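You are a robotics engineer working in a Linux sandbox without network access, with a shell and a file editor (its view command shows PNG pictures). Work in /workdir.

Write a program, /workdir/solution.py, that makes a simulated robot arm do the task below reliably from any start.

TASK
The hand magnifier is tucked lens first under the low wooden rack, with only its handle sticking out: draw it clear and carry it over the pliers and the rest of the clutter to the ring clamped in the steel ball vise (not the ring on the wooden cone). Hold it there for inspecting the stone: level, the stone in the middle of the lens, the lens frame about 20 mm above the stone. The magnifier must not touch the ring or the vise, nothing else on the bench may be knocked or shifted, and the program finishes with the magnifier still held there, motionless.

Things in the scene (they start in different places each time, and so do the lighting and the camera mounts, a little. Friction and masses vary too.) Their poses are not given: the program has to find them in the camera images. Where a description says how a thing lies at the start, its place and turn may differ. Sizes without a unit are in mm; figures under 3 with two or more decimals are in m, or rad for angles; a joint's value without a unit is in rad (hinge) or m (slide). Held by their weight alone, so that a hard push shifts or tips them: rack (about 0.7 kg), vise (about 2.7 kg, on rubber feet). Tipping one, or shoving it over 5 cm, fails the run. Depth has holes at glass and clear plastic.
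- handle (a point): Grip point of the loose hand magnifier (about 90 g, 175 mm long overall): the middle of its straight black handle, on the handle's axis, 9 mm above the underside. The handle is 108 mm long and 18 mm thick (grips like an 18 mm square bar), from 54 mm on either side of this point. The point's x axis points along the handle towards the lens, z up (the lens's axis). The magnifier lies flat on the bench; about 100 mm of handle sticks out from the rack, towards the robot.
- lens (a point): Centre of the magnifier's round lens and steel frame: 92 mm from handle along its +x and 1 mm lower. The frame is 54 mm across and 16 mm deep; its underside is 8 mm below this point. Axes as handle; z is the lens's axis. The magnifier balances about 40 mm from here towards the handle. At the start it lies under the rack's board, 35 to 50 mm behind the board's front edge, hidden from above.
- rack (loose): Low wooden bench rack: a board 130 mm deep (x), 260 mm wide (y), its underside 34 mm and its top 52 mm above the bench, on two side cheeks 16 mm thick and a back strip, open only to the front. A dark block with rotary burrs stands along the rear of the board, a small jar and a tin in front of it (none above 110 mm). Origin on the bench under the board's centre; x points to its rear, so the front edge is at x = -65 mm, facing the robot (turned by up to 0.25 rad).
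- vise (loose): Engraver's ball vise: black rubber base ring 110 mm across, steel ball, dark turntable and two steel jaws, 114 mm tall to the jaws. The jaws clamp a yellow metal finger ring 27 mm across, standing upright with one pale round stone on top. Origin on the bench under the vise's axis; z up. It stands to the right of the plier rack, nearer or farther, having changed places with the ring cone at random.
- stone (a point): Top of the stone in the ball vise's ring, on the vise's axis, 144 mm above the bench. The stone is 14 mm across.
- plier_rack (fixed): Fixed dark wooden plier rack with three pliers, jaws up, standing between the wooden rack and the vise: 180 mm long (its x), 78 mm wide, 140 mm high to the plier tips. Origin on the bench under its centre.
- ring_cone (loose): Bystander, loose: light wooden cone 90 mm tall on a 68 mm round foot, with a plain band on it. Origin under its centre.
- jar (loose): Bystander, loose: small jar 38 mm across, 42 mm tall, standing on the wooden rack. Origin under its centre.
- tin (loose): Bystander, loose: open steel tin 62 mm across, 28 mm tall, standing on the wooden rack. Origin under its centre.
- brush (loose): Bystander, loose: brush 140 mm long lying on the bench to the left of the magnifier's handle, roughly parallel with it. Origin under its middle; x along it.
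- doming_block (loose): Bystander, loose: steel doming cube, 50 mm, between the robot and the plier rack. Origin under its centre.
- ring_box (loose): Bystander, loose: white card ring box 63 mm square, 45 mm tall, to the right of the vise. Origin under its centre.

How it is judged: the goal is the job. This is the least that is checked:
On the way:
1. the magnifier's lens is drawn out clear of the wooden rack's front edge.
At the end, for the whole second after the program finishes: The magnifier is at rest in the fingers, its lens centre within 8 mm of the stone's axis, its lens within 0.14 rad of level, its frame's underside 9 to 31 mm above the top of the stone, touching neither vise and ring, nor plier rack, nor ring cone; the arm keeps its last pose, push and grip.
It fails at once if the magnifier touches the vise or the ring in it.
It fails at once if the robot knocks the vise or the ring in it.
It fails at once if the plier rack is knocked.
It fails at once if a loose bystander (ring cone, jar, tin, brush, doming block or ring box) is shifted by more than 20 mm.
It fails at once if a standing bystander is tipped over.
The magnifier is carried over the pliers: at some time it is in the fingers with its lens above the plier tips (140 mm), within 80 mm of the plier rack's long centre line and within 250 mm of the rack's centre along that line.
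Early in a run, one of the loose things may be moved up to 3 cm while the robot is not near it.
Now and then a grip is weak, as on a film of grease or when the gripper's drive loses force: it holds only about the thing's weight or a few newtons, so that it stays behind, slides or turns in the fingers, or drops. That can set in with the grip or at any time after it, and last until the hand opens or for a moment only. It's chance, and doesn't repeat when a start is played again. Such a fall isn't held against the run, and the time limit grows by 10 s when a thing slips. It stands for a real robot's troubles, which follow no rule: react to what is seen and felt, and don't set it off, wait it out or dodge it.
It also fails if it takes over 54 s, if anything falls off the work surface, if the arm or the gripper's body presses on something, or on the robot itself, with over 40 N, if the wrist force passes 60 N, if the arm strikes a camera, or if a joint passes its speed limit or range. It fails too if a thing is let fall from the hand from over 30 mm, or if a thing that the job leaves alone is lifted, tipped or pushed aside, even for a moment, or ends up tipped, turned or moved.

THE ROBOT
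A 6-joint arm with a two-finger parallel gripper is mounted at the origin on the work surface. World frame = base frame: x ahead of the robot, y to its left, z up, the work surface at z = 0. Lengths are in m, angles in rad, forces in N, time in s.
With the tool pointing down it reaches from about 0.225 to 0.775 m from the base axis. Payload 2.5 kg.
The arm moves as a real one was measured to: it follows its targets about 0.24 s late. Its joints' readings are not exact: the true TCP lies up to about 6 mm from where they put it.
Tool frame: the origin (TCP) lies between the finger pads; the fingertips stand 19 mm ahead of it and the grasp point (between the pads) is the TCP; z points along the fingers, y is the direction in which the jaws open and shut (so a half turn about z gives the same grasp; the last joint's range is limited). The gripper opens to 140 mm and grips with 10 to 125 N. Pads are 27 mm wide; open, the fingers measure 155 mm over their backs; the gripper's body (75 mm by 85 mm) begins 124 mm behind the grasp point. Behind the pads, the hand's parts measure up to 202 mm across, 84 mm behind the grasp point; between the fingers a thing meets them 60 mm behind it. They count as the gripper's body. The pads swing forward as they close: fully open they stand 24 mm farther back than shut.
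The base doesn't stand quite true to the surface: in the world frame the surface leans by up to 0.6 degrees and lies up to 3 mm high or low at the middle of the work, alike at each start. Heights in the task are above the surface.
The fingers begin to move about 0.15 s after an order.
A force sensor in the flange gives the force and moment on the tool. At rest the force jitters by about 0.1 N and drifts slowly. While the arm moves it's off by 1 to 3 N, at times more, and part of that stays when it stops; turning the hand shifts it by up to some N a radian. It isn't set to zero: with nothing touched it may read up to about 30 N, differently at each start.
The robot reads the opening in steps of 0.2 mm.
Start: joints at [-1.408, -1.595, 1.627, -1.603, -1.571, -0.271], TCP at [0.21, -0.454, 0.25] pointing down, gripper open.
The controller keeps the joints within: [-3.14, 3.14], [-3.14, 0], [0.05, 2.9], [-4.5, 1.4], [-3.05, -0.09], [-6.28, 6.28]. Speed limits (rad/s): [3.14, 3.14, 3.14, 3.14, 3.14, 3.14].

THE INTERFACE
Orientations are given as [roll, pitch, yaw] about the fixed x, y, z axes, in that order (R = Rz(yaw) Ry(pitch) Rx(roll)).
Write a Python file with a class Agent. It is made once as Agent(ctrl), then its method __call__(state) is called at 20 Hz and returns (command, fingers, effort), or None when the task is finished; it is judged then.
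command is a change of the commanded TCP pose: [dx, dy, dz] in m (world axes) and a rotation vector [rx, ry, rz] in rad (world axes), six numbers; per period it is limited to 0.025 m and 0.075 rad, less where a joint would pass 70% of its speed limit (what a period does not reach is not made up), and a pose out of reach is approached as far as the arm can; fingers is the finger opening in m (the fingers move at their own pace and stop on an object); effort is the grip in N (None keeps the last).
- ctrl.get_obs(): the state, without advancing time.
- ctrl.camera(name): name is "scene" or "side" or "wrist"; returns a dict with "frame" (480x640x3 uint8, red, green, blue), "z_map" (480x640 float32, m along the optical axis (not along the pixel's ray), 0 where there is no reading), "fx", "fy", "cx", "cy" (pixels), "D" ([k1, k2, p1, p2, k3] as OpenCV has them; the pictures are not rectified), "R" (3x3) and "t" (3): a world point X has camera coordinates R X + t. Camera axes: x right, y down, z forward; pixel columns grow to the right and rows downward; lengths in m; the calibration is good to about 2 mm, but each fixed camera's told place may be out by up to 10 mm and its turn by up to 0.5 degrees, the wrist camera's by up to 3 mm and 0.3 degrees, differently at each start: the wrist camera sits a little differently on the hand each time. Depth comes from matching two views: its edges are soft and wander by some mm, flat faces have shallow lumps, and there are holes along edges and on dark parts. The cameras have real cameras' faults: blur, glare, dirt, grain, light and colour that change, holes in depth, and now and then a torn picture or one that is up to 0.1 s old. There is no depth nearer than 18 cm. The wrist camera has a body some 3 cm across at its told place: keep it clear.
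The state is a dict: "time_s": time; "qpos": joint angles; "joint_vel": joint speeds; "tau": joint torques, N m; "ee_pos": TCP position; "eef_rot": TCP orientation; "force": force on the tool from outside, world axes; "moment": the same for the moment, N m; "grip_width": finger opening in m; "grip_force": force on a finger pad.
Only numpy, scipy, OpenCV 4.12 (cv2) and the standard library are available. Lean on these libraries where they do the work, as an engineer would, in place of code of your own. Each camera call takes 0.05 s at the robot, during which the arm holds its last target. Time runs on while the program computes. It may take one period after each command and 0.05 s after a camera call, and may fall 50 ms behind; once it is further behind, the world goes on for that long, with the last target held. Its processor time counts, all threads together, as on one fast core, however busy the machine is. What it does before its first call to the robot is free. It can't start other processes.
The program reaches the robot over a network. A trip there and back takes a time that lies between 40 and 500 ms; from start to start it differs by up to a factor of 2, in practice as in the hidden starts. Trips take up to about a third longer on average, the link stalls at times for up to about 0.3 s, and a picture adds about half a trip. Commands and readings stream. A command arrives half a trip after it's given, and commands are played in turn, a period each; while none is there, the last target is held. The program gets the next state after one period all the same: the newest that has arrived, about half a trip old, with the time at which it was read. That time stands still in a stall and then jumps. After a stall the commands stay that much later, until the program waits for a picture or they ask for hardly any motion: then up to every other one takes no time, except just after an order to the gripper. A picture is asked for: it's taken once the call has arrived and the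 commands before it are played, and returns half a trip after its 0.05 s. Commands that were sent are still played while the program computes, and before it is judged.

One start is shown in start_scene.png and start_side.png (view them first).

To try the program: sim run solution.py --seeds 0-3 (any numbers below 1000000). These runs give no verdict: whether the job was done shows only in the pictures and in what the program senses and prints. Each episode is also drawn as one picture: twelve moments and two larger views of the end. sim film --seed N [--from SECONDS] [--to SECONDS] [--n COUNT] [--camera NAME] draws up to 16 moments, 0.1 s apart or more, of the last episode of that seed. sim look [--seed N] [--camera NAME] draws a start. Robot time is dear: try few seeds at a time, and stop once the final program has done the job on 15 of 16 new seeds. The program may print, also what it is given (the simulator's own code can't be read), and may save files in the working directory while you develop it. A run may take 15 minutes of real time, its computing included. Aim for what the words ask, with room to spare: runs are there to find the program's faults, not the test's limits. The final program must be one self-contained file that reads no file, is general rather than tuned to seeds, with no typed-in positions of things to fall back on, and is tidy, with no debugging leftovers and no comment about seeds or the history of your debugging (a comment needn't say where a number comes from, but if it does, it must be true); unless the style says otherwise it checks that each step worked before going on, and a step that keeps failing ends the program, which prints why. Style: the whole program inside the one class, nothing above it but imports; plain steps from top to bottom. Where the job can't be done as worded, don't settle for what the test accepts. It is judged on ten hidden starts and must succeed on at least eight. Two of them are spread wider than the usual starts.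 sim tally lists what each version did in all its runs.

View /workdir/start_scene.png

View /workdir/start_side.png

```bash
cd /workdir; ls -la; sim --help; sim run --help; sim look --help; sim film --help; nproc; python3 -c "import cv2,scipy,numpy;print(cv2.__version__,scipy.__version__,numpy.__version__)"
```

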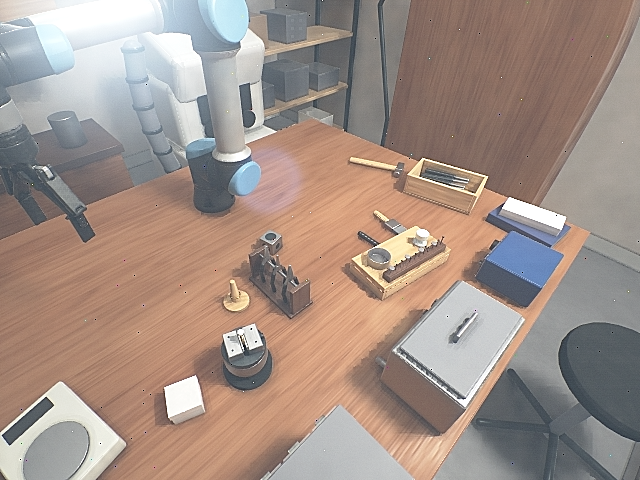

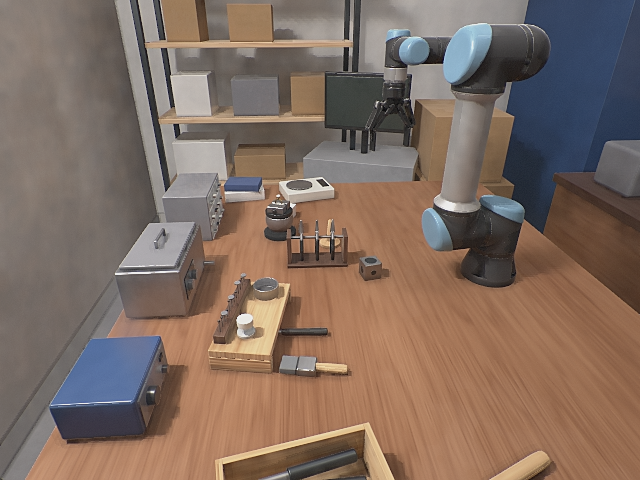

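```text
total 928
drwxr-xr-x  3 agent agent   4096 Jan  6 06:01 .
drwxr-xr-x 23 root  root    4096 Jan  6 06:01 ..
drwxr-xr-x  2 agent agent   4096 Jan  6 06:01 pics
-rw-r--r--  1 agent agent 513463 Jan  1  1970 start_scene.png
-rw-r--r--  1 agent agent 420498 Jan  1  1970 start_side.png
usage: sim [-h] {run,look,film,tally} ...

positional arguments:
  {run,look,film,tally}

options:
  -h, --help            show this help message and exit
usage: sim run [-h] [--seeds SEEDS] [--film] program

positional arguments:
  program

options:
  -h, --help     show this help message and exit
  --seeds SEEDS
  --film
usage: sim look [-h] [--seed SEED] [--camera CAMERA]

options:
  -h, --help       show this help message and exit
  --seed SEED
  --camera CAMERA
usage: sim film [-h] [--seed SEED] [--from START] [--to STOP] [--n N]
                [--camera CAMERA]

options:
  -h, --help       show this help message and exit
  --seed SEED
  --from START
  --to STOP
  --n N
  --camera CAMERA
4
4.12.0 1.16.1 2.3.5
```

```bash
cd /workdir; mkdir -p d; cat > probe.py <<'E'
import numpy as np, pickle, time
class Agent:
    def __init__(s, ctrl):
        s.c=ctrl; s.g=s.run()
    def __call__(s, st):
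        s.st=st
        return next(s.g,None)
    def run(s):
        print(s.st)
        d={n:s.c.camera(n) for n in ('scene','side','wrist')}
        d['st']=s.st
        print(s.c.get_obs()['time_s'])
        for n in ('scene','side','wrist'):
            c=d[n]; print(n,c['fx'],c['fy'],c['cx'],c['cy'],c['D'],-np.array(c['R']).T@c['t'],c['R'])
        pickle.dump(d,open('/workdir/d/p_%d.pkl'%(time.time()*1000),'wb'))
        for i in range(40):
            yield ([0.01 if 3<=i<13 else 0,0,0,0,0,0],0.14 if i<3 else 0.05,None)
            print(i,round(s.st['time_s'],3),np.round(s.st['ee_pos'],4),s.st['grip_width'],np.round(s.st['force'],2))
E
sim run probe.py --seeds 0-1; ls d pics
```

```text
seed 0: ran (3.83 s)
  peaks (forces smoothed over 0.04 s; joint_speed as a share of its limit): {'wrist_N': 0.95, 'joint_speed': 0.11}
  printed:
    {'time_s': 0.0, 'qpos': array([-1.408296, -1.5945  ,  1.6272  , -1.6035  , -1.5708  , -0.271308]), 'joint_vel': array([ 0.00085178, -0.00033942, -0.00098998, -0.0005889 , -0.00088715,
            0.0001469 ]), 'tau': array([-1.51339929e-01, -2.27913588e+01, -2.36895939e+01, -2.62567609e+00,
           -7.61497935e-03,  1.50054017e-03]), 'ee_pos': array([ 0.21016884, -0.45369314,  0.25019886]), 'eef_rot': array([ 3.14158813e+00, -2.55445470e-06, -1.13698800e+00]), 'force': array([ 2.94527907,  4.81158119, -8.00522422]), 'moment': array([ 0.15086434, -0.02367953,  0.04183909]), 'grip_force': 0.0, 'grip_width': 0.140008}
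    0.4333
    scene 325.02 323.2 297.21 246.1 [ 0.021 -0.033  0.     0.     0.   ] [ 0.90314384 -0.44489317  0.72842839] [[ 0.7144888   0.6996024   0.00788979]
     [ 0.51452098 -0.5177608  -0.68351438]
     [-0.47410328  0.49242283 -0.7298944 ]]
    side 413.16666666666663 413.16666666666663 319.5 239.5 [-0.  0.  0.  0.  0.] [0.57182717 0.98893323 0.60998158] [[-0.99866407  0.04977993  0.01385743]
     [ 0.0097113   0.44421071 -0.89586971]
     [-0.05075195 -0.89453832 -0.44410071]]
    wrist 489.59 489.59 316.41 217.19 [0. 0. 0. 0. 0.] [ 0.24873494 -0.51986536  0.45463115] [[-0.90697279 -0.42118806  0.00098656]
     [-0.40950103  0.88234946  0.23188002]
     [-0.09853558  0.20990487 -0.97274389]]
    0 0.492 [ 0.2102 -0.4537  0.2502] 0.140008 [ 2.84  4.91 -8.14]
    1 0.542 [ 0.2102 -0.4537  0.2502] 0.140008 [ 2.89  4.78 -7.98]
    2 0.592 [ 0.2102 -0.4537  0.2502] 0.140008 [ 2.72  5.08 -8.16]
    3 0.642 [ 0.2102 -0.4537  0.2502] 0.140008 [ 2.8   4.74 -7.72]
    4 0.683 [ 0.2102 -0.4537  0.2502] 0.140008 [ 2.91  4.48 -7.8 ]
    5 0.717 [ 0.2102 -0.4537  0.2502] 0.140008 [ 2.96  4.86 -7.89]
    6 0.792 [ 0.2114 -0.4537  0.2502] 0.140008 [ 1.43  5.7  -8.15]
    7 0.842 [ 0.2143 -0.4538  0.2502] 0.13588 [ 2.    4.4  -8.49]
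    8 0.892 [ 0.2182 -0.4538  0.2502] 0.12384 [ 1.71  4.86 -9.59]
    9 0.942 [ 0.2229 -0.4539  0.2503] 0.111456 [ 1.37  3.63 -8.72]
    10 0.992 [ 0.2288 -0.4539  0.2503] 0.0989 [ 2.32  5.53 -9.01]
    11 1.042 [ 0.2359 -0.454   0.2503] 0.086344 [ 1.33  5.49 -7.85]
    12 1.092 [ 0.2437 -0.4541  0.2503] 0.07396 [ 1.78  5.03 -8.37]
    13 1.142 [ 0.2522 -0.4542  0.2504] 0.061404 [ 2.22  5.3  -8.56]
    14 1.183 [ 0.2597 -0.4543  0.2504] 0.051772 [ 2.4   5.17 -8.51]
    15 1.242 [ 0.2705 -0.4543  0.2504] 0.050052 [ 1.15  5.71 -8.18]
    16 1.283 [ 0.2784 -0.4544  0.2504] 0.050052 [ 1.78  5.08 -7.92]
    17 1.342 [ 0.2882 -0.4544  0.2504] 0.050052 [ 3.11  4.77 -9.1 ]
    18 1.392 [ 0.2947 -0.4542  0.2503] 0.050052 [ 3.02  5.98 -9.36]
    19 1.442 [ 0.2994 -0.4541  0.2503] 0.050052 [ 3.4   4.52 -8.21]
    20 1.492 [ 0.3028 -0.454   0.2503] 0.050052 [ 3.06  5.05 -8.56]
    21 1.533 [ 0.3049 -0.4539  0.2503] 0.050052 [ 1.8   5.19 -8.11]
    22 1.592 [ 0.3068 -0.4538  0.2502] 0.050052 [ 2.43  5.55 -8.05]
    23 1.642 [ 0.3079 -0.4538  0.2502] 0.050052 [ 3.59  4.85 -7.9 ]
    24 1.692 [ 0.3087 -0.4537  0.2502] 0.050052 [ 2.42  5.33 -9.04]
    25 1.742 [ 0.3092 -0.4537  0.2502] 0.050052 [ 2.86  5.43 -8.51]
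    26 1.792 [ 0.3095 -0.4537  0.2502] 0.050052 [ 2.67  5.69 -9.07]
    27 1.842 [ 0.3097 -0.4537  0.2502] 0.050052 [ 2.58  5.19 -8.75]
    28 1.892 [ 0.3099 -0.4537  0.2502] 0.050052 [ 3.12  5.45 -8.7 ]
    29 1.942 [ 0.31   -0.4537  0.2502] 0.050052 [ 3.14  5.46 -9.02]
    30 1.992 [ 0.31   -0.4537  0.2502] 0.050052 [ 3.09  5.77 -8.93]
    31 2.042 [ 0.3101 -0.4537  0.2502] 0.050052 [ 2.88  5.44 -9.1 ]
    32 2.092 [ 0.3101 -0.4537  0.2502] 0.050052 [ 3.03  5.32 -9.34]
    33 2.133 [ 0.3101 -0.4537  0.2502] 0.050052 [ 2.99  5.57 -9.19]
    34 2.183 [ 0.3101 -0.4537  0.2502] 0.050052 [ 2.71  5.89 -9.02]
    35 2.242 [ 0.3102 -0.4537  0.2502] 0.050052 [ 2.67  5.57 -9.04]
    36 2.292 [ 0.3102 -0.4537  0.2502] 0.050052 [ 2.43  5.98 -9.45]
    37 2.342 [ 0.3102 -0.4537  0.2502] 0.050052 [ 2.95  5.71 -9.22]
    38 2.392 [ 0.3102 -0.4537  0.2502] 0.050052 [ 3.01  5.57 -9.76]
    39 2.442 [ 0.3102 -0.4537  0.2502] 0.050052 [ 2.63  5.73 -9.27]
seed 1: ran (3.69 s)
  peaks (forces smoothed over 0.04 s; joint_speed as a share of its limit): {'wrist_N': 1.01, 'joint_speed': 0.11}
  printed:
    {'time_s': 0.0, 'qpos': array([-1.408296, -1.5945  ,  1.6272  , -1.6035  , -1.5708  , -0.271296]), 'joint_vel': array([-2.08357030e-05,  2.75713262e-04, -8.03861386e-04, -1.16237527e-04,
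            1.54107010e-03,  1.24793990e-03]), 'tau': array([-1.50506499e-01, -2.27963986e+01, -2.36876917e+01, -2.62510533e+00,
           -3.36800540e-03,  3.54221581e-03]), 'ee_pos': array([ 0.21016884, -0.45369314,  0.25019886]), 'eef_rot': array([ 3.14158813e+00, -2.55450898e-06, -1.13700000e+00]), 'force': array([ 0.48189892, -5.19252096, -2.08059232]), 'moment': array([ 0.01234433,  0.00549245, -0.00121967]), 'grip_force': 0.0, 'grip_width': 0.140008}
    0.3333
    scene 325.02 323.2 297.21 246.1 [ 0.021 -0.033  0.     0.     0.   ] [ 0.90797646 -0.46511849  0.68624759] [[ 0.73161781  0.68155715  0.01467077]
     [ 0.48321221 -0.50328384 -0.7163877 ]
     [-0.4808756   0.5312111  -0.69754816]]
    side 413.16666666666663 413.16666666666663 319.5 239.5 [-0.  0.  0.  0.  0.] [0.57139643 1.00283926 0.62488449] [[-0.99687661  0.0745745  -0.02599349]
     [ 0.05674443  0.44744132 -0.89251125]
     [-0.05492802 -0.89119858 -0.45027547]]
    wrist 489.59 489.59 316.41 217.19 [0. 0. 0. 0. 0.] [ 0.24873599 -0.51986499  0.45463279] [[-0.90697288 -0.42118786  0.00098657]
     [-0.40950083  0.88234953  0.23188008]
     [-0.09853558  0.20990494 -0.97274388]]
    0 0.383 [ 0.2102 -0.4537  0.2502] 0.140008 [ 0.56 -5.   -2.29]
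    1 0.442 [ 0.2102 -0.4537  0.2502] 0.140008 [ 0.34 -5.42 -2.15]
    2 0.483 [ 0.2102 -0.4537  0.2502] 0.140008 [ 0.5  -5.37 -2.12]
    3 0.542 [ 0.2102 -0.4537  0.2502] 0.140008 [ 0.6  -4.87 -2.14]
    4 0.583 [ 0.2102 -0.4537  0.2502] 0.140008 [ 0.36 -5.17 -2.17]
    5 0.642 [ 0.2108 -0.4537  0.2502] 0.140008 [-0.51 -4.63 -2.04]
    6 0.683 [ 0.2127 -0.4537  0.2502] 0.140008 [-0.31 -4.23 -2.74]
    7 0.733 [ 0.2166 -0.4538  0.2502] 0.130032 [-1.6  -4.35 -3.43]
    8 0.783 [ 0.2222 -0.4539  0.2503] 0.117648 [-0.57 -4.17 -2.77]
    9 0.833 [ 0.2291 -0.454   0.2503] 0.105092 [-0.2  -4.87 -1.92]
    10 0.883 [ 0.237  -0.4541  0.2503] 0.092708 [-0.33 -4.31 -2.72]
    11 0.933 [ 0.2455 -0.4542  0.2504] 0.080152 [-1.1  -4.52 -2.94]
    12 0.983 [ 0.2545 -0.4543  0.2504] 0.067596 [ 0.35 -5.01 -1.91]
    13 1.033 [ 0.2638 -0.4544  0.2504] 0.055212000000000004 [-0.05 -5.64 -0.78]
    14 1.083 [ 0.2733 -0.4544  0.2504] 0.050224000000000005 [-0.13 -4.73 -1.31]
    15 1.142 [ 0.284  -0.4544  0.2504] 0.050052 [ 0.06 -4.7  -2.71]
    16 1.192 [ 0.2915 -0.4543  0.2504] 0.050052 [ 0.78 -4.73 -2.28]
    17 1.242 [ 0.2971 -0.4542  0.2503] 0.050052 [ 1.5  -4.47 -2.82]
    18 1.283 [ 0.3006 -0.4541  0.2503] 0.050052 [ 1.24 -4.4  -1.67]
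    19 1.333 [ 0.3037 -0.454   0.2503] 0.050052 [ 1.27 -5.23 -1.11]
    20 1.392 [ 0.3061 -0.4538  0.2502] 0.050052 [ 1.07 -5.2  -1.39]
    21 1.433 [ 0.3072 -0.4538  0.2502] 0.050052 [ 1.21 -4.19 -2.53]
    22 1.467 [ 0.3079 -0.4538  0.2502] 0.050052 [ 0.64 -4.57 -2.42]
    23 1.533 [ 0.3089 -0.4537  0.2502] 0.050052 [ 0.42 -4.48 -1.58]
    24 1.583 [ 0.3093 -0.4537  0.2502] 0.050052 [ 0.61 -4.63 -1.99]
    25 1.633 [ 0.3096 -0.4537  0.2502] 0.050052 [ 0.73 -4.09 -1.95]
    26 1.692 [ 0.3098 -0.4537  0.2502] 0.050052 [ 0.58 -4.68 -2.09]
    27 1.733 [ 0.3099 -0.4537  0.2502] 0.050052 [ 0.86 -4.42 -1.85]
    28 1.783 [ 0.31   -0.4537  0.2502] 0.050052 [ 0.47 -4.83 -2.23]
    29 1.842 [ 0.3101 -0.4537  0.2502] 0.050052 [ 0.22 -4.72 -2.06]
    30 1.883 [ 0.3101 -0.4537  0.2502] 0.050052 [-0.06 -4.75 -1.97]
    31 1.933 [ 0.3101 -0.4537  0.2502] 0.050052 [ 0.37 -5.1  -2.39]
    32 1.983 [ 0.3101 -0.4537  0.2502] 0.050052 [ 0.28 -4.83 -1.92]
    33 2.033 [ 0.3101 -0.4537  0.2502] 0.050052 [ 0.5  -4.76 -1.83]
    34 2.092 [ 0.3102 -0.4537  0.2502] 0.050052 [ 0.22 -4.81 -2.09]
    35 2.142 [ 0.3102 -0.4537  0.2502] 0.050052 [ 0.24 -4.42 -1.78]
    36 2.183 [ 0.3102 -0.4537  0.2502] 0.050052 [ 0.1  -4.62 -2.3 ]
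    37 2.242 [ 0.3102 -0.4537  0.2502] 0.050052 [ 0.37 -5.03 -1.79]
    38 2.283 [ 0.3102 -0.4537  0.2502] 0.050052 [ 0.51 -4.76 -2.04]
    39 2.333 [ 0.3102 -0.4537  0.2502] 0.050052 [ 0.13 -4.94 -1.91]
seed 0 drawn, picture: /workdir/pics/film_2_0.png
seed 1 drawn, picture: /workdir/pics/film_2_1.png
2 run
d:
p_1799215821789.pkl
p_1799215822176.pkl

pics:
film_2_0.png
film_2_1.png
```

```bash
cd /workdir; cat > lib.py <<'E'
import numpy as np, cv2, pickle, glob
def cloud(c):
    v,u=np.mgrid[:480,:640]
    K=np.array([[c['fx'],0,c['cx']],[0,c['fy'],c['cy']],[0,0,1]])
    n=cv2.undistortPoints(np.stack([u,v],-1).reshape(-1,1,2).astype(np.float32),K,np.array(c['D'],float)).reshape(480,640,2)
    z=c['z_map']; P=np.dstack([n*z[...,None],z])
    return (P-c['t'])@c['R'], z>0
def ortho(c,res=0.002,box=(0.1,1.0,-0.6,0.6)):
    P,ok=cloud(c); p=P[ok]; col=c['frame'][ok]
    H=int((box[1]-box[0])/res);W=int((box[3]-box[2])/res)
    i=((box[1]-p[:,0])/res).astype(int); j=((box[3]-p[:,1])/res).astype(int)
    m=(i>=0)&(i<H)&(j>=0)&(j<W)&(p[:,2]<.2)
    o=np.argsort(p[m,2]); im=np.zeros((H,W,3),np.uint8); h=np.full((H,W),-.02)
    im[i[m][o],j[m][o]]=col[m][o]; h[i[m][o],j[m][o]]=p[m,2][o]
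    hh=cv2.applyColorMap(np.clip((h+.02)/.2*255,0,255).astype(np.uint8),cv2.COLORMAP_TURBO)
    return np.hstack([im[...,::-1],hh])
E
python3 -c "
from lib import *
d=pickle.load(open(sorted(glob.glob('d/p_*'))[0],'rb'))
cv2.imwrite('a.png',np.vstack([ortho(d['scene']),ortho(d['side'])]))
r=[]
for n in ('scene','side','wrist'):
    P,ok=cloud(d[n]); h=cv2.applyColorMap(np.clip((P[...,2]+.02)/.2*255,0,255).astype(np.uint8),cv2.COLORMAP_TURBO);h[~ok]=0
    r.append(np.hstack([d[n]['frame'][...,::-1],h]))
cv2.imwrite('b.png',np.vstack(r))
"; for s in 2 3 4 5 6 7; do sim look --seed $s; done
```

View /workdir/a.png

View /workdir/b.png

```text
picture: /workdir/pics/look_1.png
picture: /workdir/pics/look_2.png
picture: /workdir/pics/look_3.png
picture: /workdir/pics/look_4.png
picture: /workdir/pics/look_5.png
picture: /workdir/pics/look_6.png
```

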